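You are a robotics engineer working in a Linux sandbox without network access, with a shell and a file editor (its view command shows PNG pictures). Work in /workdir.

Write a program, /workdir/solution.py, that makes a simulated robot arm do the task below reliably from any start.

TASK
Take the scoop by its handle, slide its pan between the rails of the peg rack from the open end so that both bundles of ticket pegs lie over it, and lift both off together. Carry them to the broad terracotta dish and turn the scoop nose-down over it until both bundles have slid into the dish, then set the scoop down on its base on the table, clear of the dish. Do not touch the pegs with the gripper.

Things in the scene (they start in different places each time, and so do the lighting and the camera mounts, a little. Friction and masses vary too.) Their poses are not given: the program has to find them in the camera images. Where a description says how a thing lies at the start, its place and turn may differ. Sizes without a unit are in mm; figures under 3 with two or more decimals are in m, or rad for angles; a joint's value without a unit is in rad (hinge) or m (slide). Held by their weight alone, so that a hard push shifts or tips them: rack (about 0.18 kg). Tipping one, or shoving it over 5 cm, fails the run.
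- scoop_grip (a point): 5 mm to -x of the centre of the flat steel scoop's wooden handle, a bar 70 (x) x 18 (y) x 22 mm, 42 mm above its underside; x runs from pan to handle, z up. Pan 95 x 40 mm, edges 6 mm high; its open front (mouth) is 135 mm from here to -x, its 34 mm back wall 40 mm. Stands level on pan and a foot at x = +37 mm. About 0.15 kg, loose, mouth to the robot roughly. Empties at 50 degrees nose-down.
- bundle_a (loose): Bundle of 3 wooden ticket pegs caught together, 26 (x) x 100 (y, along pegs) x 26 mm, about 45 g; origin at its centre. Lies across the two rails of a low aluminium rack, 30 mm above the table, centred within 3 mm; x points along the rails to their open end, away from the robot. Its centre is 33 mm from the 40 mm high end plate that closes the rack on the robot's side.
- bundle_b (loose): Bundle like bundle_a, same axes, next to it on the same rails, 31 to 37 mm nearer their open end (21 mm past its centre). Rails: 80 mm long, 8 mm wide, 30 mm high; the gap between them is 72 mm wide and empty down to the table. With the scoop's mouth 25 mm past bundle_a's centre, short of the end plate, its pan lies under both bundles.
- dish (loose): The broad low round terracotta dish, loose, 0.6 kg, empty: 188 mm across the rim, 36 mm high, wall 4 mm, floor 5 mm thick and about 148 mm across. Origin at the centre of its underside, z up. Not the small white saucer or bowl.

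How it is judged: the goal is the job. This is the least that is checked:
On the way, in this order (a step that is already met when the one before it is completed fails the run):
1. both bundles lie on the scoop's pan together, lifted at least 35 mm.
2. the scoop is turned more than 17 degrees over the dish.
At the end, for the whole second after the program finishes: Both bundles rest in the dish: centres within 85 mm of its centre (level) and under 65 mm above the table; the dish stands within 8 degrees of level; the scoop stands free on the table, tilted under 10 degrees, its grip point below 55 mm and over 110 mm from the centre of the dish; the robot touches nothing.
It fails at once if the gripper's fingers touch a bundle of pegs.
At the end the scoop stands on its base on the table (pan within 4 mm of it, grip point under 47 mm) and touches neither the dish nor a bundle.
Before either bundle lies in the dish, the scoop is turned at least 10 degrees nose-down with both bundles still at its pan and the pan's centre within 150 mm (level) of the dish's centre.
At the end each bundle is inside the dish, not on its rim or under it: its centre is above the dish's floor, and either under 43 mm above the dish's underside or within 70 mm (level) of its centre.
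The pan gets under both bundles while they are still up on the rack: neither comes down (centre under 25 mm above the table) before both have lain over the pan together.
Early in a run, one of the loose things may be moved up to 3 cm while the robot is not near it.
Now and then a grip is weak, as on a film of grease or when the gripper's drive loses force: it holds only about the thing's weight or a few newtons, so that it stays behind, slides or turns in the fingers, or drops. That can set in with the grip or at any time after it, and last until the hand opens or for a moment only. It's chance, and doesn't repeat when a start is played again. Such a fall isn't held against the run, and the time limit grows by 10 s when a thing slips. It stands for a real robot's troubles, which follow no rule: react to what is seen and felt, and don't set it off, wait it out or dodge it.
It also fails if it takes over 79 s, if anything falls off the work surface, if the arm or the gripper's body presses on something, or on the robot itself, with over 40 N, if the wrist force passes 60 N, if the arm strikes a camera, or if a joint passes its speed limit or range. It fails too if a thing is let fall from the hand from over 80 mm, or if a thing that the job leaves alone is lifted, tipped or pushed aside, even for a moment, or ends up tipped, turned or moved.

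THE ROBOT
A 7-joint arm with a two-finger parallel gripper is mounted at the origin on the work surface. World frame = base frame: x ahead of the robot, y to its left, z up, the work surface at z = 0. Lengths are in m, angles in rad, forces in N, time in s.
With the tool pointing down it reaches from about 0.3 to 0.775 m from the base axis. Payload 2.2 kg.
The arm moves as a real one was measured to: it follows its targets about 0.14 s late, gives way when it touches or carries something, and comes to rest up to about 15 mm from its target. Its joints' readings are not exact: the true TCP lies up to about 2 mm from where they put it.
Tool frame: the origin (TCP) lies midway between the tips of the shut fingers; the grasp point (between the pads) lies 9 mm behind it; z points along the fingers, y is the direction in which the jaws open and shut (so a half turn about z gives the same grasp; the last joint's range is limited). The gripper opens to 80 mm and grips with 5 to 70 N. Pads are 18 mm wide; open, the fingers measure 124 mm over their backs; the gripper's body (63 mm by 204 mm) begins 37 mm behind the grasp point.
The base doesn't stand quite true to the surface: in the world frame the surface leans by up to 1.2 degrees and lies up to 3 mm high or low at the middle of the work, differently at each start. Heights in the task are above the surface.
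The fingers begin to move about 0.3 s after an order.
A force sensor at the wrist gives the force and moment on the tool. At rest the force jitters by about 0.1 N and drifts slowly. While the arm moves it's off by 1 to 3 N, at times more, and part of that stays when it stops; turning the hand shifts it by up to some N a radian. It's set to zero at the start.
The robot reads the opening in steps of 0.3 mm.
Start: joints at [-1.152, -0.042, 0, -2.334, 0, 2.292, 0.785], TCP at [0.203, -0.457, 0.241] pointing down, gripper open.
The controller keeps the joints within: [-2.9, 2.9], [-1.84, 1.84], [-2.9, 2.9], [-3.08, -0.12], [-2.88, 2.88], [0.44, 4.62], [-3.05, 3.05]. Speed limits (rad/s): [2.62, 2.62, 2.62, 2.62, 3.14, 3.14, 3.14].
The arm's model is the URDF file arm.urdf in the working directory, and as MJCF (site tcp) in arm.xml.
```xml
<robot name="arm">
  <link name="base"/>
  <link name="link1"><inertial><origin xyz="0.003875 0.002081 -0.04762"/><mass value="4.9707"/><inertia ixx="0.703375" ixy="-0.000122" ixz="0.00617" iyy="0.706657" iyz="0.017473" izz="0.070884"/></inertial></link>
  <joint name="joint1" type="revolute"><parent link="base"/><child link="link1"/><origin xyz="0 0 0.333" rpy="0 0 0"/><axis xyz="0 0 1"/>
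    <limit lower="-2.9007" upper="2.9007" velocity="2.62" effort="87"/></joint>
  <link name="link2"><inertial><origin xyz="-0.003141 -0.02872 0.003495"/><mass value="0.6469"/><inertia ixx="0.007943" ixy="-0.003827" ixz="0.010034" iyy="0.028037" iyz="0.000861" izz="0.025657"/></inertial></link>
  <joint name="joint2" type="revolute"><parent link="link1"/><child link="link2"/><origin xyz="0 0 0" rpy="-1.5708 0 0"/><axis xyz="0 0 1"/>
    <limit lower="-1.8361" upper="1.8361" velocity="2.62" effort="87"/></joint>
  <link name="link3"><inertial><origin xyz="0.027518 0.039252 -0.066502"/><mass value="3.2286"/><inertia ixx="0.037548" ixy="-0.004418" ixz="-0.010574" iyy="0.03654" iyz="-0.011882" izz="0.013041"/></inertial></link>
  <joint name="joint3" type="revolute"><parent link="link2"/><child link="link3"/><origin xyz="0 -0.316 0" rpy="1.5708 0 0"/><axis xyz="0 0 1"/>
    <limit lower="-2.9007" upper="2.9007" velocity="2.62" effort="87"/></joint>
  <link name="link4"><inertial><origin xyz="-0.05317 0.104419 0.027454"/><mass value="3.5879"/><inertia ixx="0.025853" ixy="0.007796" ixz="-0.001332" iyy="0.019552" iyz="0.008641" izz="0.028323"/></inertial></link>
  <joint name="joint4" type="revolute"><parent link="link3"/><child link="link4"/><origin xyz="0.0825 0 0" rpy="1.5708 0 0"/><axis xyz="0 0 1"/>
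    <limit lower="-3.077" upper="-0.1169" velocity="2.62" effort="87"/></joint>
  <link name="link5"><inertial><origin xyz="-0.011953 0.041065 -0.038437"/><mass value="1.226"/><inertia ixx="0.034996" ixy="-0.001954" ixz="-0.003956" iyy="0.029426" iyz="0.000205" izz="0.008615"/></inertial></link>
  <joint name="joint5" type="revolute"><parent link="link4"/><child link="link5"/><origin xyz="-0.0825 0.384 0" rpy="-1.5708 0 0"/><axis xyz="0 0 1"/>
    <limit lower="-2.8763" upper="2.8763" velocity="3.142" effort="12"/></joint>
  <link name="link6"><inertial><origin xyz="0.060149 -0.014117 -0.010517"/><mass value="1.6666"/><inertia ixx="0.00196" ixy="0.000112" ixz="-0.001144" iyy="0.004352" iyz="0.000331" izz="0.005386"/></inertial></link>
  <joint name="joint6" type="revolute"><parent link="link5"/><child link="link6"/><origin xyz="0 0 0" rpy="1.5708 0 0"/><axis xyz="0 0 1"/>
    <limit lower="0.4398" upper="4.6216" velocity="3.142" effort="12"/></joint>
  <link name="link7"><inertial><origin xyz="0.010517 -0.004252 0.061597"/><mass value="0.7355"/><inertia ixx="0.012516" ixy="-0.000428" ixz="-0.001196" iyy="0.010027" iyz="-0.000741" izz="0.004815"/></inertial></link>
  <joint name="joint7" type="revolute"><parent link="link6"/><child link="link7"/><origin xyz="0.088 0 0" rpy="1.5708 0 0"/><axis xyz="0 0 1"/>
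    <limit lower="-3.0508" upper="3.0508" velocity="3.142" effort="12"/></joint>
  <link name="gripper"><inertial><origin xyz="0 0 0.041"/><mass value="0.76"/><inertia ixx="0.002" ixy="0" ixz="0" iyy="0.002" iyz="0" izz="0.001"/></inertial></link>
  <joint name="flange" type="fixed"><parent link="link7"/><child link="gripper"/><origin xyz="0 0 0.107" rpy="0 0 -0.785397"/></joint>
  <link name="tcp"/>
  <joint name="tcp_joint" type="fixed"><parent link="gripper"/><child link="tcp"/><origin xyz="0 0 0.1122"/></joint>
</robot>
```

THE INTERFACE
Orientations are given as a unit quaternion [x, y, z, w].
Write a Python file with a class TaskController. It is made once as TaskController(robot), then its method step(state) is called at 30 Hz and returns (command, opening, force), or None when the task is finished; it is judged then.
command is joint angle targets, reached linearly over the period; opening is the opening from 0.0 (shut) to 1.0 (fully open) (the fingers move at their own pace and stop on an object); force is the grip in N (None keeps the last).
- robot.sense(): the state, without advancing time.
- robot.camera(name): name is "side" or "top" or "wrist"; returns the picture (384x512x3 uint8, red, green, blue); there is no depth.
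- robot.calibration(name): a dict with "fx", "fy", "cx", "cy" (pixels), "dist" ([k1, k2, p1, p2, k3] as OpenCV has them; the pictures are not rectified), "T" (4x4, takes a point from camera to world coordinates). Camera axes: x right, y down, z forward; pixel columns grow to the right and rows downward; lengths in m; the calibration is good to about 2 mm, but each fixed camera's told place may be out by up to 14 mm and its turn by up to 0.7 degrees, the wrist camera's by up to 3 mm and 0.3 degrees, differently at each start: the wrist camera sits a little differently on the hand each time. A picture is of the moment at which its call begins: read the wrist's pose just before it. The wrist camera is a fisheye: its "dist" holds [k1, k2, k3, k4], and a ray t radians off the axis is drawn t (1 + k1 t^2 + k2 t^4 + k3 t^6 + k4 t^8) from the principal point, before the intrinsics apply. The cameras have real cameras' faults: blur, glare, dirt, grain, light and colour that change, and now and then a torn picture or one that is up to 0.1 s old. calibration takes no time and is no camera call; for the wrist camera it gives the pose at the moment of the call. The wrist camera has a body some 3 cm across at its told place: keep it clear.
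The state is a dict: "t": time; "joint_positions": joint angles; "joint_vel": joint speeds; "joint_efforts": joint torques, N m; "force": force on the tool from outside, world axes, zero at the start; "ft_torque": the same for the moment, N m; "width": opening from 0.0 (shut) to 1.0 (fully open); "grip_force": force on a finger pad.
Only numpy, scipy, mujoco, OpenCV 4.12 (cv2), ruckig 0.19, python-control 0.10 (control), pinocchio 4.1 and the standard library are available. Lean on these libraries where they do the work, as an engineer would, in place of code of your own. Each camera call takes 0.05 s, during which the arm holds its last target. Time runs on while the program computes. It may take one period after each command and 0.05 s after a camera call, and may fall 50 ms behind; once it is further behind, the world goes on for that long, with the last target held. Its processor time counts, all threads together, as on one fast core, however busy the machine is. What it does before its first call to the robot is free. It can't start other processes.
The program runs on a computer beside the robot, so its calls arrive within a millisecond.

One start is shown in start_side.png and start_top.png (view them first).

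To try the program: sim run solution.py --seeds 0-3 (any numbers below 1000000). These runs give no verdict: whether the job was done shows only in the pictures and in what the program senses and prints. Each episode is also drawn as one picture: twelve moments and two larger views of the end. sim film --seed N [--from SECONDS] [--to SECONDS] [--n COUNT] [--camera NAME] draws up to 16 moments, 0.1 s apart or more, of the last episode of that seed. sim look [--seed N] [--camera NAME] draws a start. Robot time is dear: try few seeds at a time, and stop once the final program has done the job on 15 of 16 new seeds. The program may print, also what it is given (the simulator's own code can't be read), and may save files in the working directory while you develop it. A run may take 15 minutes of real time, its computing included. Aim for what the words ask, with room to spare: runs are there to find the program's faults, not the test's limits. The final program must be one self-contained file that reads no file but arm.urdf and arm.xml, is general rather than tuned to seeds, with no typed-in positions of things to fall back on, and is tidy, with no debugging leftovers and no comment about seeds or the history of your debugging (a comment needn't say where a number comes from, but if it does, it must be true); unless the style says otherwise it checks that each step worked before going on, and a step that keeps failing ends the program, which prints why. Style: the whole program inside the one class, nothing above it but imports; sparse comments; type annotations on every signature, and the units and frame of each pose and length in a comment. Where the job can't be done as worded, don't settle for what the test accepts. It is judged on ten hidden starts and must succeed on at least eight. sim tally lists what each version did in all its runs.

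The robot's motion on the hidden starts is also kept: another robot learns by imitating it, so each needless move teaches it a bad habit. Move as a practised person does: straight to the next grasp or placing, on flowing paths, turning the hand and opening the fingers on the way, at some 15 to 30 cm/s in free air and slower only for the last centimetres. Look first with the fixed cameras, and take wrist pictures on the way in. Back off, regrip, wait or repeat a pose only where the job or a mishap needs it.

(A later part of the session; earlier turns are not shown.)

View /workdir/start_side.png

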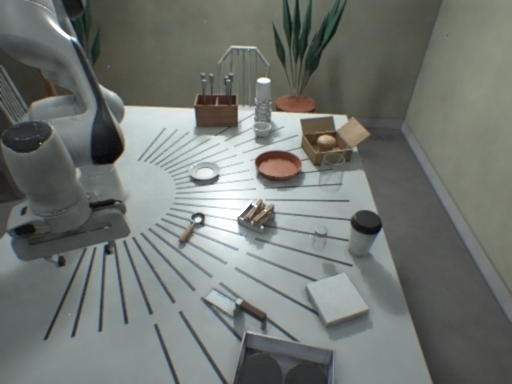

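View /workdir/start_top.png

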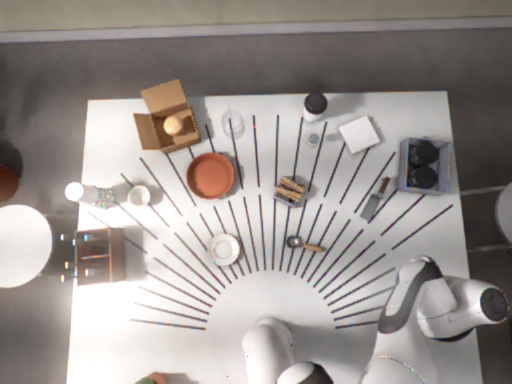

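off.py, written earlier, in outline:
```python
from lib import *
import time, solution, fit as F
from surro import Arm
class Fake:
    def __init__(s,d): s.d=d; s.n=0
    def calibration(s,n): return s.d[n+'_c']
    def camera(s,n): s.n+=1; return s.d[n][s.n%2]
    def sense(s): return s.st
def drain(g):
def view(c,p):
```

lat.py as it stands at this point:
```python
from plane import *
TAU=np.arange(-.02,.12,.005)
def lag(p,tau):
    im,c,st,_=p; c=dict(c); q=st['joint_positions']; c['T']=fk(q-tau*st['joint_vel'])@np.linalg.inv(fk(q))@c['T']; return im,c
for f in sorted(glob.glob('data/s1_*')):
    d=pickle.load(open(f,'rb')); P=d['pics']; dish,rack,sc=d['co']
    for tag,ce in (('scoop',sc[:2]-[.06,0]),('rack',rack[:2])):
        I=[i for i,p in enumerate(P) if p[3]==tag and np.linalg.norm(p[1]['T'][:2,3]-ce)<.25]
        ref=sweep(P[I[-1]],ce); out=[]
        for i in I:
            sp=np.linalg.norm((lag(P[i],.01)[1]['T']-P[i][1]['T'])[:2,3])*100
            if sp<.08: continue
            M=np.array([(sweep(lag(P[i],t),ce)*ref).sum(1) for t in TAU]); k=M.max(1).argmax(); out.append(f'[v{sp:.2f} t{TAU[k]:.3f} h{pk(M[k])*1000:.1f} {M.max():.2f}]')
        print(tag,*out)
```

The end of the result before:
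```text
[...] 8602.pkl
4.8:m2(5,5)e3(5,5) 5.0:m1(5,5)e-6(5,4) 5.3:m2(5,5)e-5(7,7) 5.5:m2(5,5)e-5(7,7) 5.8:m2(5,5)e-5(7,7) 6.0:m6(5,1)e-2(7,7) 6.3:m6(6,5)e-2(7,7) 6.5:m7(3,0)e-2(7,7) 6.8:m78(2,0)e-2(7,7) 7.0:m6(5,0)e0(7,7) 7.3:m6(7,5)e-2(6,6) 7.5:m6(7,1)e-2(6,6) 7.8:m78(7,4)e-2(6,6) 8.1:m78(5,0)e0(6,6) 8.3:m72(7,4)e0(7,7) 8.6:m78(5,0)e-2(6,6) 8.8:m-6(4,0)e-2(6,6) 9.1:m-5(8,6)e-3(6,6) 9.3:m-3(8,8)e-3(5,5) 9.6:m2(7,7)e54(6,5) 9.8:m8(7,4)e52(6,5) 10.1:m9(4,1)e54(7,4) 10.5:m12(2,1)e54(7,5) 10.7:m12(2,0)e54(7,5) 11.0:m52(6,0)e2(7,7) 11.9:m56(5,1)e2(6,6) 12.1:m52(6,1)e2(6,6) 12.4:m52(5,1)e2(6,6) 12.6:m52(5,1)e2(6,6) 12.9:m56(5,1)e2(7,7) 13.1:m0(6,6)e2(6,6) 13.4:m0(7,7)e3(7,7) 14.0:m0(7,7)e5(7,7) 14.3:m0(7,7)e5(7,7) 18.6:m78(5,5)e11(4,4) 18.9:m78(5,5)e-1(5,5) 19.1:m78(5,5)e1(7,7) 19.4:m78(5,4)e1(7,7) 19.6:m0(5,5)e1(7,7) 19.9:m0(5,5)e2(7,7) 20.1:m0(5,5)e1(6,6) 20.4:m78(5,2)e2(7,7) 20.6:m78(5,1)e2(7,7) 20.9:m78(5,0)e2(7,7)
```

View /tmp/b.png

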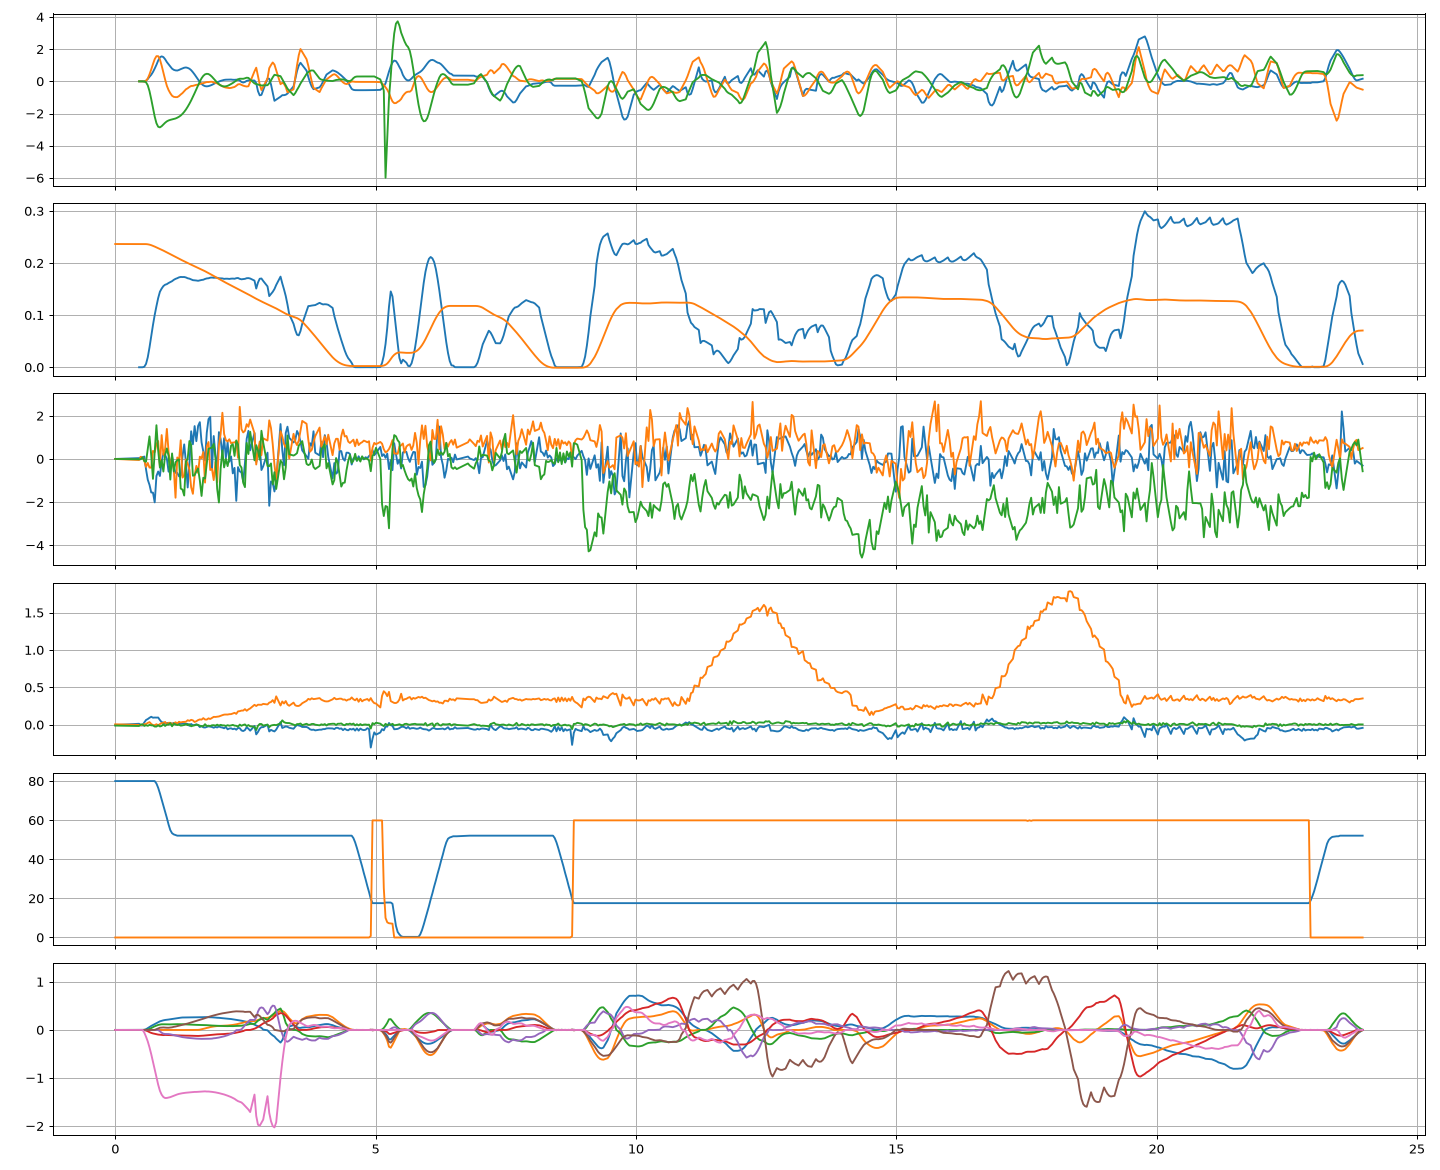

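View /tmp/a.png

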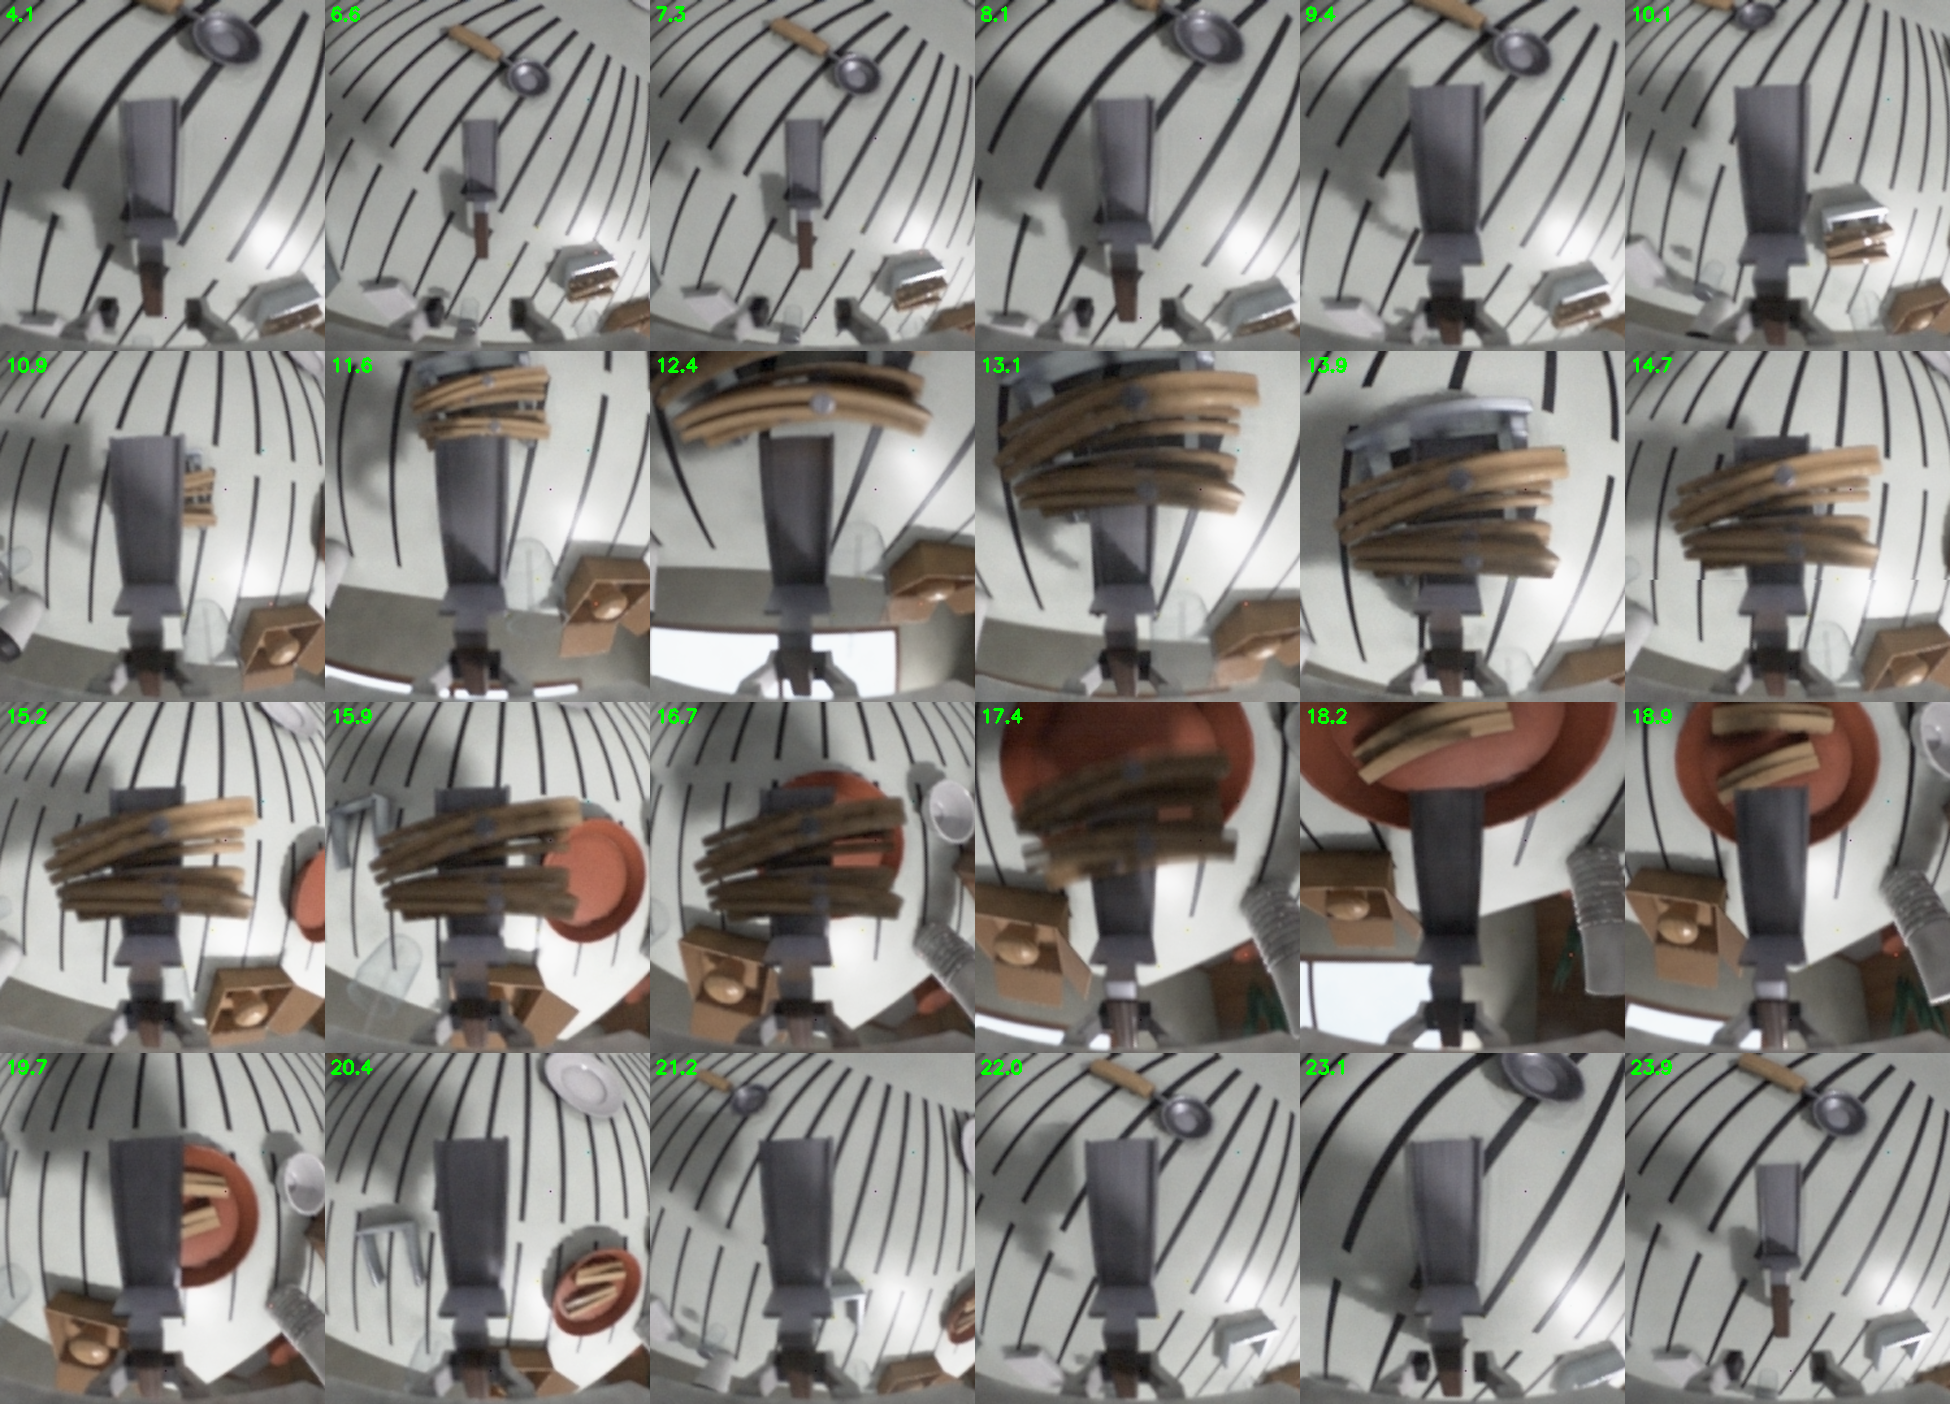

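```bash
cd /workdir; cat > rackeval.py <<'E'
from off import *
from scipy.optimize import minimize
c=TC(None)
def ev(p,pose,metal,wood,useW=True,blur=1.3):
    v=view(c,p); c.hold=p[5]; c.opening=0 if p[2]['width']<.3 else 1; fr=c._frame(pose); eye=c._apply(np.linalg.inv(fr),v.camera['T'][:3,3])
    if useW: P,O,W=c._edges(eye,metal,wood)
    else: P,O=c._outline(metal,eye); W=np.zeros(len(P),bool)
    px,n=c._pixels(v.camera,c._apply(fr,P),c._apply(fr,O)); k=(px[:,1]>3)&(px[:,1]<240)&~c._hidden(v,c._apply(fr,P))
    P,px,n,W=P[k],px[k],n[k],W[k]
    S=1e3*np.array([c._project(v.camera,c._apply(c._frame(pose+e),P))-px for e in 1e-3*np.eye(6)])
    return c._gradients(v,blur),px,S,n,W
def joint(ps,pose,sd,metal=None,wood=None,useW=True):
    for rep in range(2):
        E=[e for e in (ev(p,pose,c.RACK if metal is None else metal,c.BUNDLES if wood is None else wood,useW) for p in ps) if len(e[1])>20]; best=np.zeros(6); s=np.array(sd)/(1+rep)
        for n in (500,300,200,150,100):
            D=best+s*c.random.standard_normal((n,6)); D[0]=best
            sc=sum(c._edge_score(g,px+np.einsum('hk,kpc->hpc',D.astype('f4'),S),nn,W)*len(W) for g,px,S,nn,W in E)/sum(len(e[4]) for e in E); best=D[sc.argmax()]; s=s*.55
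        pose=pose+best
    return pose,sc.max()
def rel(a,b):
    return (c._pose(np.linalg.inv(c._frame(b))@c._frame(a))[:4]*[1e3,1e3,1e3,57.3]).round(1)
if __name__=='__main__':
  for f in sorted(glob.glob('data/r_*')):
    d=pickle.load(open(f,'rb')); R=d['rack']; P=[p for p in d['pics'] if p[3]=='wrist']; dist=lambda p:np.linalg.norm(p[1]['T'][:2,3]-R[:2])
    if f.endswith('8602.pkl'): continue
    emp=[p for p in P if '_put_back' in p[4] and .04<dist(p)<.22]
    G,s=joint(emp,R,[.004,.004,.004,.04,0,0],useW=False)
    en=[p for p in P if '_sight_rack' in p[4] and dist(p)<.25 and p[1]['T'][2,3]>.15]
    cl=[p for p in P if '_watch' in p[4] and ('_load' in p[4] or '_enter_rack' in p[4])][:7]
    print(f[-8:],len(emp),len(en),round(s,2),'z',G[2].round(4),'used',rel(R,G),'joint',rel(joint(en,R,[.004,.004,0,.06,0,0])[0],G),'free z',rel(joint(en,R,[.004,.004,.004,.06,0,0])[0],G),'+close',rel(joint(en+cl,R,[.004,.004,.004,.06,0,0])[0],G))
E
python rackeval.py
```

```text
8127.pkl 6 5 0.37 z -0.0111 used [-2.7  1.3 11.1 -0.2] joint [-3.1  1.2 11.1  0.8] free z [-2.6 -0.3  0.2 -0.2] +close [-3.2  1.5  4.   0.3]
7134.pkl 6 6 0.43 z -0.003 used [2.2 1.2 4.  0.4] joint [ 1.8  0.6  4.  -0.8] free z [ 1.6  1.9 -1.  -0.6] +close [ 0.9  2.2 -1.  -0. ]
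2871.pkl 8 7 0.46 z -0.0059 used [ 3.  10.1  6.7  0.7] joint [ 2.8 10.1  6.7  0.6] free z [ 5.2 10.2 -0.3 -1.1] +close [ 5.1  9.2  0.3 -1.8]
8914.pkl 9 5 0.41 z -0.0055 used [0.3 7.5 4.8 1.4] joint [0.8 7.9 4.8 1.1] free z [0.6 8.8 3.2 0.9] +close [-0.4  7.   4.3  1.1]
2626.pkl 7 6 0.41 z -0.0062 used [-1.1  1.  10.7  1.7] joint [-3.2  2.4 10.7  2.8] free z [-2.   1.2  4.   1.5] +close [-1.7  1.5  5.   1.1]
2736.pkl 6 6 0.41 z -0.0063 used [ 0.4  8.3  8.3 -0.2] joint [ 0.6  7.6  8.3 -0.7] free z [2.7 8.5 1.8 1. ] +close [-0.4  9.5  1.5 -1.3]
9244.pkl 6 4 0.43 z -0.0126 used [ 5.   7.1 18.1 -1. ] joint [ 2.2  6.9 18.1 -7.6] free z [16.2 12.6 -0.6 -0.9] +close [11.  10.5  6.8 -0.3]
```

```bash
cd /workdir; cat > zeval.py <<'E'
from off import *
from lat import lag
E
sed -i 's/^for f in sorted/for f in [] and sorted/' lat.py; cat >> zeval.py <<'E'
c=TC(None)
def z(ps,ce,tau=0,ex=0):
    c._forget_sightings(ce); h=np.nan
    for p in ps:
        q=list(p); q[1]=lag(p[:4],tau)[1]; c.hold=p[5]; c.holding=p[2]['width']<.3; v=view(c,q); v=v._replace(hand=v.camera['T']@np.linalg.inv(p[1]['T'])@v.hand); h=c._table_height(v,ex)
    return round(h*1000,1)
for f in sorted(glob.glob('data/r_*')):
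    d=pickle.load(open(f,'rb')); R=d['rack']; P=[p for p in d['pics'] if p[3]=='wrist']; dist=lambda p:np.linalg.norm(p[1]['T'][:2,3]-R[:2]); ce=R[:2]+[.04,0]
    if f.endswith('8602.pkl'): P=[p for p in P if p[2]['t']>18]
    emp=[p for p in P if '_put_back' in p[4] and dist(p)<.2]
    en=[p for p in P if '_sight_rack' in p[4] and dist(p)<.25 and p[1]['T'][2,3]>.15]
    cl=[p for p in P if '_watch' in p[4] and ('_load' in p[4] or '_enter_rack' in p[4])]; hi=[p for p in cl if c._apply(fk(p[2]['joint_positions'])@np.linalg.inv(c.tcp),c.MOUTH)[2]>.03 and p[2]['t']<cl[0][2]['t']+1.5]
    print(f[-8:],'return',z(emp,ce),'route',[z(en,ce,t) for t in (0,.005,.01,.015)],'entry',z(cl[:8],ce),len(hi),'upper',z(hi,ce),'route+upper',[z(en+hi,ce,t) for t in (0,.005,.01)])
E
python zeval.py
```

```text
8127.pkl return -1.2 route [np.float64(-1.0), np.float64(-1.2), np.float64(-1.5), np.float64(-1.5)] entry 0.5 3 upper -6.2 route+upper [np.float64(-0.5), np.float64(-1.0), np.float64(-1.7)]
7134.pkl return 0.5 route [np.float64(1.2), np.float64(-0.3), np.float64(-1.0), np.float64(-1.5)] entry 3.2 3 upper -0.5 route+upper [np.float64(-1.5), np.float64(-3.2), np.float64(-5.0)]
2871.pkl return 0.0 route [np.float64(2.0), np.float64(1.0), np.float64(0.5), np.float64(0.0)] entry 1.7 3 upper -7.5 route+upper [np.float64(1.2), np.float64(0.8), np.float64(0.0)]
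8914.pkl return -2.0 route [np.float64(1.2), np.float64(0.8), np.float64(1.5), np.float64(3.2)] entry 3.8 3 upper -8.0 route+upper [np.float64(0.3), np.float64(0.5), np.float64(0.5)]
2626.pkl return 12.0 route [np.float64(7.2), np.float64(6.5), np.float64(5.3), np.float64(4.2)] entry 4.0 3 upper -6.2 route+upper [np.float64(4.2), np.float64(3.5), np.float64(3.0)]
2736.pkl return 3.8 route [np.float64(-6.8), np.float64(-6.8), np.float64(-5.5), np.float64(-11.5)] entry 5.3 4 upper 5.8 route+upper [np.float64(4.0), np.float64(4.0), np.float64(3.8)]
9244.pkl return 4.8 route [np.float64(5.8), np.float64(4.8), np.float64(3.8), np.float64(2.5)] entry 5.0 6 upper 8.0 route+upper [np.float64(6.2), np.float64(6.2), np.float64(6.5)]
8602.pkl return 1.5 route [np.float64(1.5), np.float64(1.0), np.float64(0.8), np.float64(-1.2)] entry 4.0 5 upper -4.0 route+upper [np.float64(2.0), np.float64(-3.2), np.float64(-4.5)]
```

```bash
cd /workdir; cat > rackeval2.py <<'E'
from rackeval import *
o=[]
for f in sorted(glob.glob('data/r_*')):
    d=pickle.load(open(f,'rb')); R=d['rack'].copy(); P=[p for p in d['pics'] if p[3]=='wrist']; dist=lambda p:np.linalg.norm(p[1]['T'][:2,3]-R[:2])
    if f.endswith('8602.pkl'): P=[p for p in P if p[2]['t']<9.2]; R[:4]=.5434,.0156,.002,-.145
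    cl=[p for p in P if '_watch' in p[4] and ('_load' in p[4] or '_enter_rack' in p[4] or '_lift_bundles' in p[4])]
    i=np.argmin([fk(p[2]['joint_positions'])[2,3] for p in cl]); cl=cl[i-1:i+1]
    G,s=joint(cl,R,[.004,.004,0,.04,0,0])
    o.append(F.draw(*cl[1][:2],[c.RACK,c.BUNDLES],G,z=2,half=(115,95)))
    en=[p for p in P if '_sight_rack' in p[4] and dist(p)<.25 and p[1]['T'][2,3]>.15]
    print(f[-8:],round(s,2),'used',rel(R,G),'joint',rel(joint(en,R,[.004,.004,0,.06,0,0])[0],G))
    for p in en:
        v=view(c,p); c.hold=p[5]; c.opening=0
        w,s=c._fit(v,R,[.005,.005,0,.08,0,0],c.RACK,c.BUNDLES); hid=c._hidden(v,c._apply(c._frame(R), np.linspace([0.017, -0.05, 0.045], [0.017, 0.05, 0.045], 11))).mean()
        print('     ',(c._apply(np.linalg.inv(c._frame(R)),p[1]['T'][:3,3])*1000).round(),round(hid,1),rel(w,G)[[0,1,3]],round(s,2))
cv2.imwrite('/tmp/a.png',np.vstack([np.hstack(o[:4]),np.hstack(o[4:8])])[...,::-1])
E
python rackeval2.py
```

View /tmp/a.png

```text
8127.pkl 0.38 used [0.2 2.  0.  0.2] joint [-0.2  1.9  0.   1.2]
      [-48. 210. 204.] 0.0 [-2.8  5.8  1.6] 0.4
      [-18. 169. 205.] 0.0 [-1.6  7.7 -0.7] 0.43
      [ 10. 125. 205.] 0.0 [0.3 1.2 0.5] 0.43
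      [ 37.  81. 206.] 0.3 [ 0.4 11.3 -2. ] 0.4
      [ 64.  38. 206.] 0.7 [1.2 1.8 2. ] 0.47
7134.pkl 0.41 used [ 2.2  1.2  0.  -0.3] joint [ 1.8  0.7  0.  -1.5]
      [ -33. -205.  206.] 0.0 [ 0.4 -2.4 -1.2] 0.44
      [ -13. -158.  206.] 0.0 [ 0.7 -0.8 -1. ] 0.48
      [   8. -111.  205.] 0.0 [ 1.7 -1.1 -0.1] 0.49
      [ 31. -68. 206.] 0.1 [ 1.8  1.6 -0.9] 0.51
      [ 57. -27. 207.] 0.5 [3.4 1.2 0.3] 0.47
      [ 76.   5. 208.] 0.7 [3.8 2.  0.2] 0.46
2871.pkl 0.38 used [-1.5  4.   0.   2.9] joint [-1.6  3.9  0.   2.9]
      [-162.  169.  160.] 0.0 [-5.9  3.3  4. ] 0.53
      [-146.  159.  200.] 0.0 [-4.8  4.1  2. ] 0.5
      [-103.  131.  205.] 0.0 [-2.   2.8  2.7] 0.45
      [-60. 103. 205.] 0.1 [-2.1  9.   1.7] 0.39
      [-18.  75. 208.] 0.4 [-2.4  4.6  4.4] 0.47
      [ 23.  47. 211.] 0.6 [-0.2  9.3  1.4] 0.46
      [ 63.  24. 208.] 0.7 [2.6 3.8 3.1] 0.45
8914.pkl 0.43 used [ 1.9  0.6  0.  -0.9] joint [ 2.6  1.   0.  -1.2]
      [ -11. -221.  206.] 0.0 [ 2.1 -6.1 -1.9] 0.39
      [  12. -164.  205.] 0.0 [ 2.6  1.8 -1.9] 0.44
      [  34. -104.  204.] 0.0 [ 2.4  0.6 -0.8] 0.47
      [ 55. -51. 207.] 0.2 [ 0.9  1.3 -3.1] 0.42
      [ 75.  -1. 206.] 0.7 [ 3.6 -1.1  3.8] 0.42
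2626.pkl 0.44 used [ 0.4 -1.2  0.  -0.1] joint [-1.5  0.2  0.   0.9]
      [-108.  187.  203.] 0.0 [-3.6  3.5 -0.1] 0.51
      [-72. 153. 203.] 0.0 [-2.4  1.5  0. ] 0.48
      [-35. 118. 203.] 0.0 [-2.1  0.9  0.3] 0.47
      [  2.  83. 206.] 0.3 [-1.4  1.4  0.3] 0.49
      [ 38.  50. 209.] 0.6 [ 0.8  3.8 -0.9] 0.5
      [ 69.  21. 208.] 0.7 [ 1.4  1.5 -1. ] 0.46
2736.pkl 0.38 used [-0.1  3.4  0.  -0.9] joint [ 0.2  2.8  0.  -1.2]
      [-184. -112.  206.] 0.0 [-1.7 -2.9 -1.3] 0.48
      [-134.  -87.  205.] 0.0 [-8.2 -5.  -0.4] 0.43
      [-87. -64. 206.] 0.0 [-0.2  2.1 -0.4] 0.38
      [-41. -43. 205.] 0.3 [0.4 1.7 0.3] 0.37
      [  5. -23. 203.] 0.5 [0.9 2.4 0.2] 0.41
      [ 53.  -2. 204.] 0.7 [3.3 4.7 0.6] 0.42
9244.pkl 0.3 used [-4.8 -2.4  0.  -1.4] joint [-7.5 -2.6  0.  -7.9]
      [-172. -106.  225.] 0.0 [-8.9 -9.8 -0.5] 0.46
      [-122.  -75.  224.] 0.0 [-8.7 -9.1  1. ] 0.4
      [-73. -47. 224.] 0.2 [ 1.5 -5.8  4.1] 0.38
      [-26. -23. 225.] 0.5 [ 2.4 -2.3  1.7] 0.4
8602.pkl 0.42 used [-1.7  5.3  0.   1.1] joint [-0.3  3.5  0.   2.2]
      [-131.  168.  167.] 0.0 [-3.6  3.6  5.6] 0.48
      [-115.  154.  219.] 0.0 [-2.7  8.7 -0. ] 0.5
      [-67. 122. 230.] 0.0 [-0.9  3.9  2. ] 0.43
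      [-18.  88. 230.] 0.3 [0.7 6.  1.7] 0.48
      [ 32.  52. 231.] 0.6 [ 5.6 11.5 -0.9] 0.49
```

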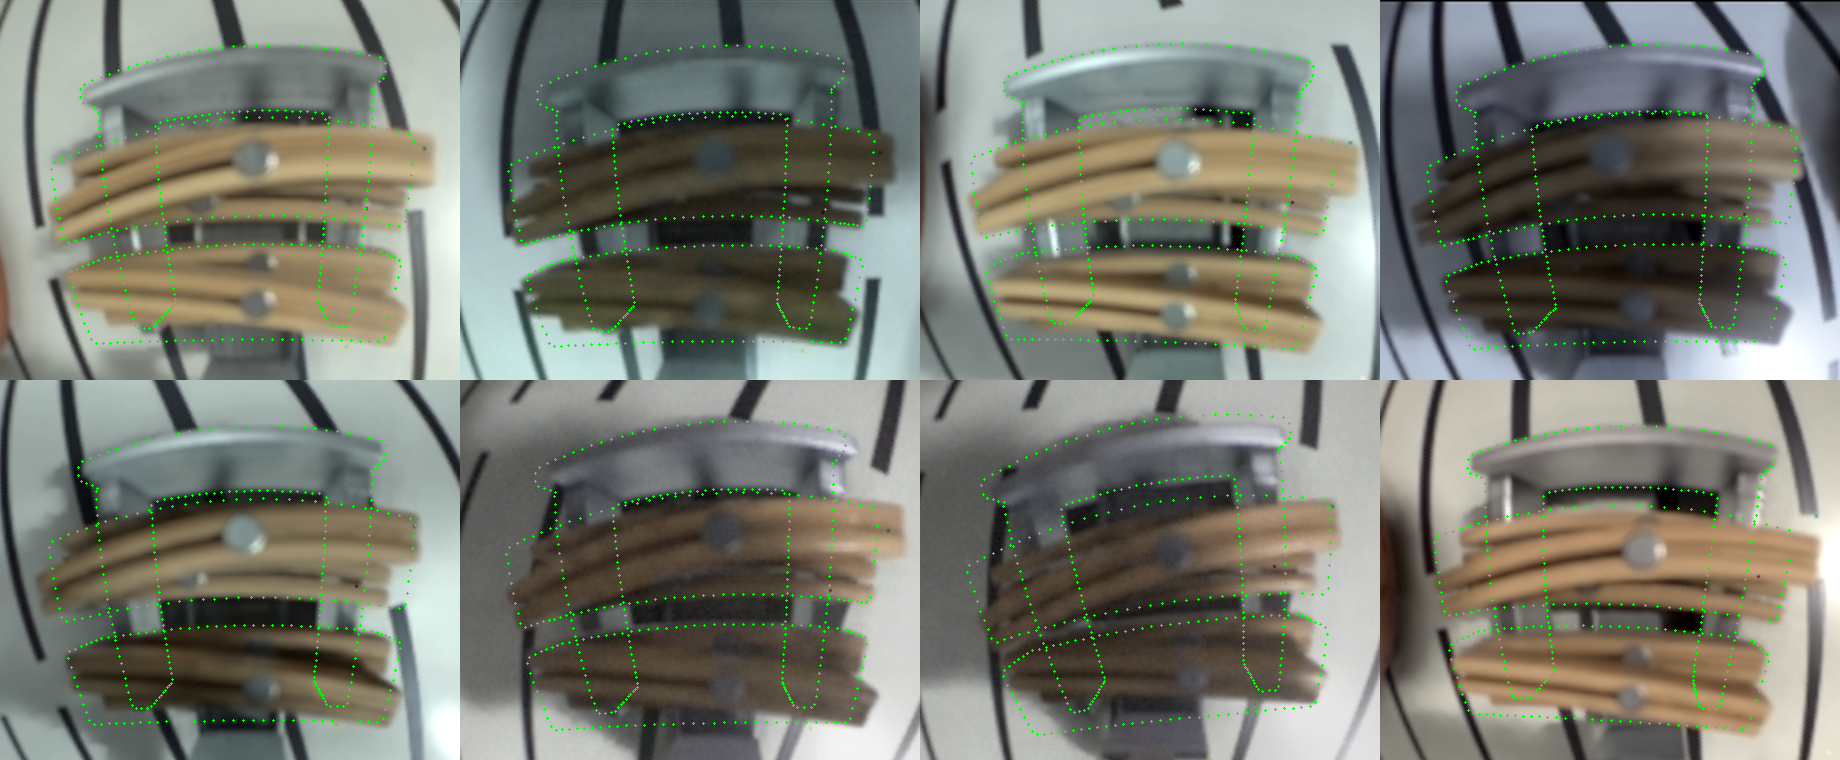

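```bash
cd /workdir; cat > rackeval3.py <<'E'
from rackeval import *
D=[]
for f in sorted(glob.glob('data/r_*')):
    d=pickle.load(open(f,'rb')); R=d['rack'].copy(); P=[p for p in d['pics'] if p[3]=='wrist']; dist=lambda p:np.linalg.norm(p[1]['T'][:2,3]-R[:2])
    if f.endswith('8602.pkl'): P=[p for p in P if p[2]['t']<9.2]; R[:4]=.5434,.0156,.002,-.145
    R[2]=np.clip(.6*R[2],-.004,.004)
    cl=[p for p in P if '_watch' in p[4] and ('_load' in p[4] or '_enter_rack' in p[4] or '_lift_bundles' in p[4])]
    i=np.argmin([fk(p[2]['joint_positions'])[2,3] for p in cl]); G,s=joint(cl[i-1:i+1],R,[.004,.004,0,.04,0,0])
    en=[p for p in P if '_sight_rack' in p[4] and dist(p)<.25 and p[1]['T'][2,3]>.15]
    up=[p for p in cl[:5] if view(c,p).hand[2,3]>.125 and c._pose(view(c,p).hand)[4]<.45]
    D.append((R,G,en,up))
for name,dz,db,hw in [('now',0,0,48),('low',2,4,48),('lower',4,6,48),('low,short',2,4,46)]:
    M=c.RACK.copy(); M[:,1,2]-=dz/1000; W=c.BUNDLES.copy(); W[:,1,2]-=db/1000; W[:,0,2]-=db/2000; W[:,0,1]=-hw/1000; W[:,1,1]=hw/1000; c.RACK0=c.RACK; c.RACK=M
    A=[];U=[];Fi=[]
    for R,G,en,up in D:
        e=[]
        for p in en+up:
            v=view(c,p); c.hold=p[5]; c.opening=0; e.append(rel(c._fit(v,R,[.005,.005,0,.08,0,0],M,W)[0],G)[[0,1,3]])
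        A+=e[:len(en)]; U+=e[len(en):]; Fi.append(np.median(e[-4:],0))
    c.RACK=c.RACK0
    print(name,'route',np.mean(A,0).round(1),np.std(A,0).round(1),'entry',len(U),np.mean(U,0).round(1),np.std(U,0).round(1),'final',np.mean(Fi,0).round(1),np.abs(Fi).max(0))
E
python rackeval3.py
```

```text
now route [-0.4  1.9  0.2] [3.1 4.3 2.4] entry 27 [2.  2.  0.3] [1.7 2.3 2.3] final [2.5 1.7 0.9] [3.8  4.85 4.65]
low route [0.1 2.4 0.2] [2.4 3.1 2.1] entry 27 [ 1.1  2.3 -0. ] [1.5 2.1 1.9] final [1.5 2.1 0.3] [2.7  5.25 2.15]
lower route [ 0.4  2.1 -0. ] [2.2 3.  2.3] entry 27 [ 0.5  2.4 -0.4] [1.7 2.2 2.3] final [ 0.7  2.1 -0. ] [2.2  5.35 1.9 ]
low,short route [ 0.2  2.3 -0.3] [2.5 2.8 2.4] entry 27 [1.3 3.1 0.1] [1.6 2.2 2.5] final [1.6 2.8 0.5] [3.   6.25 3.15]
```

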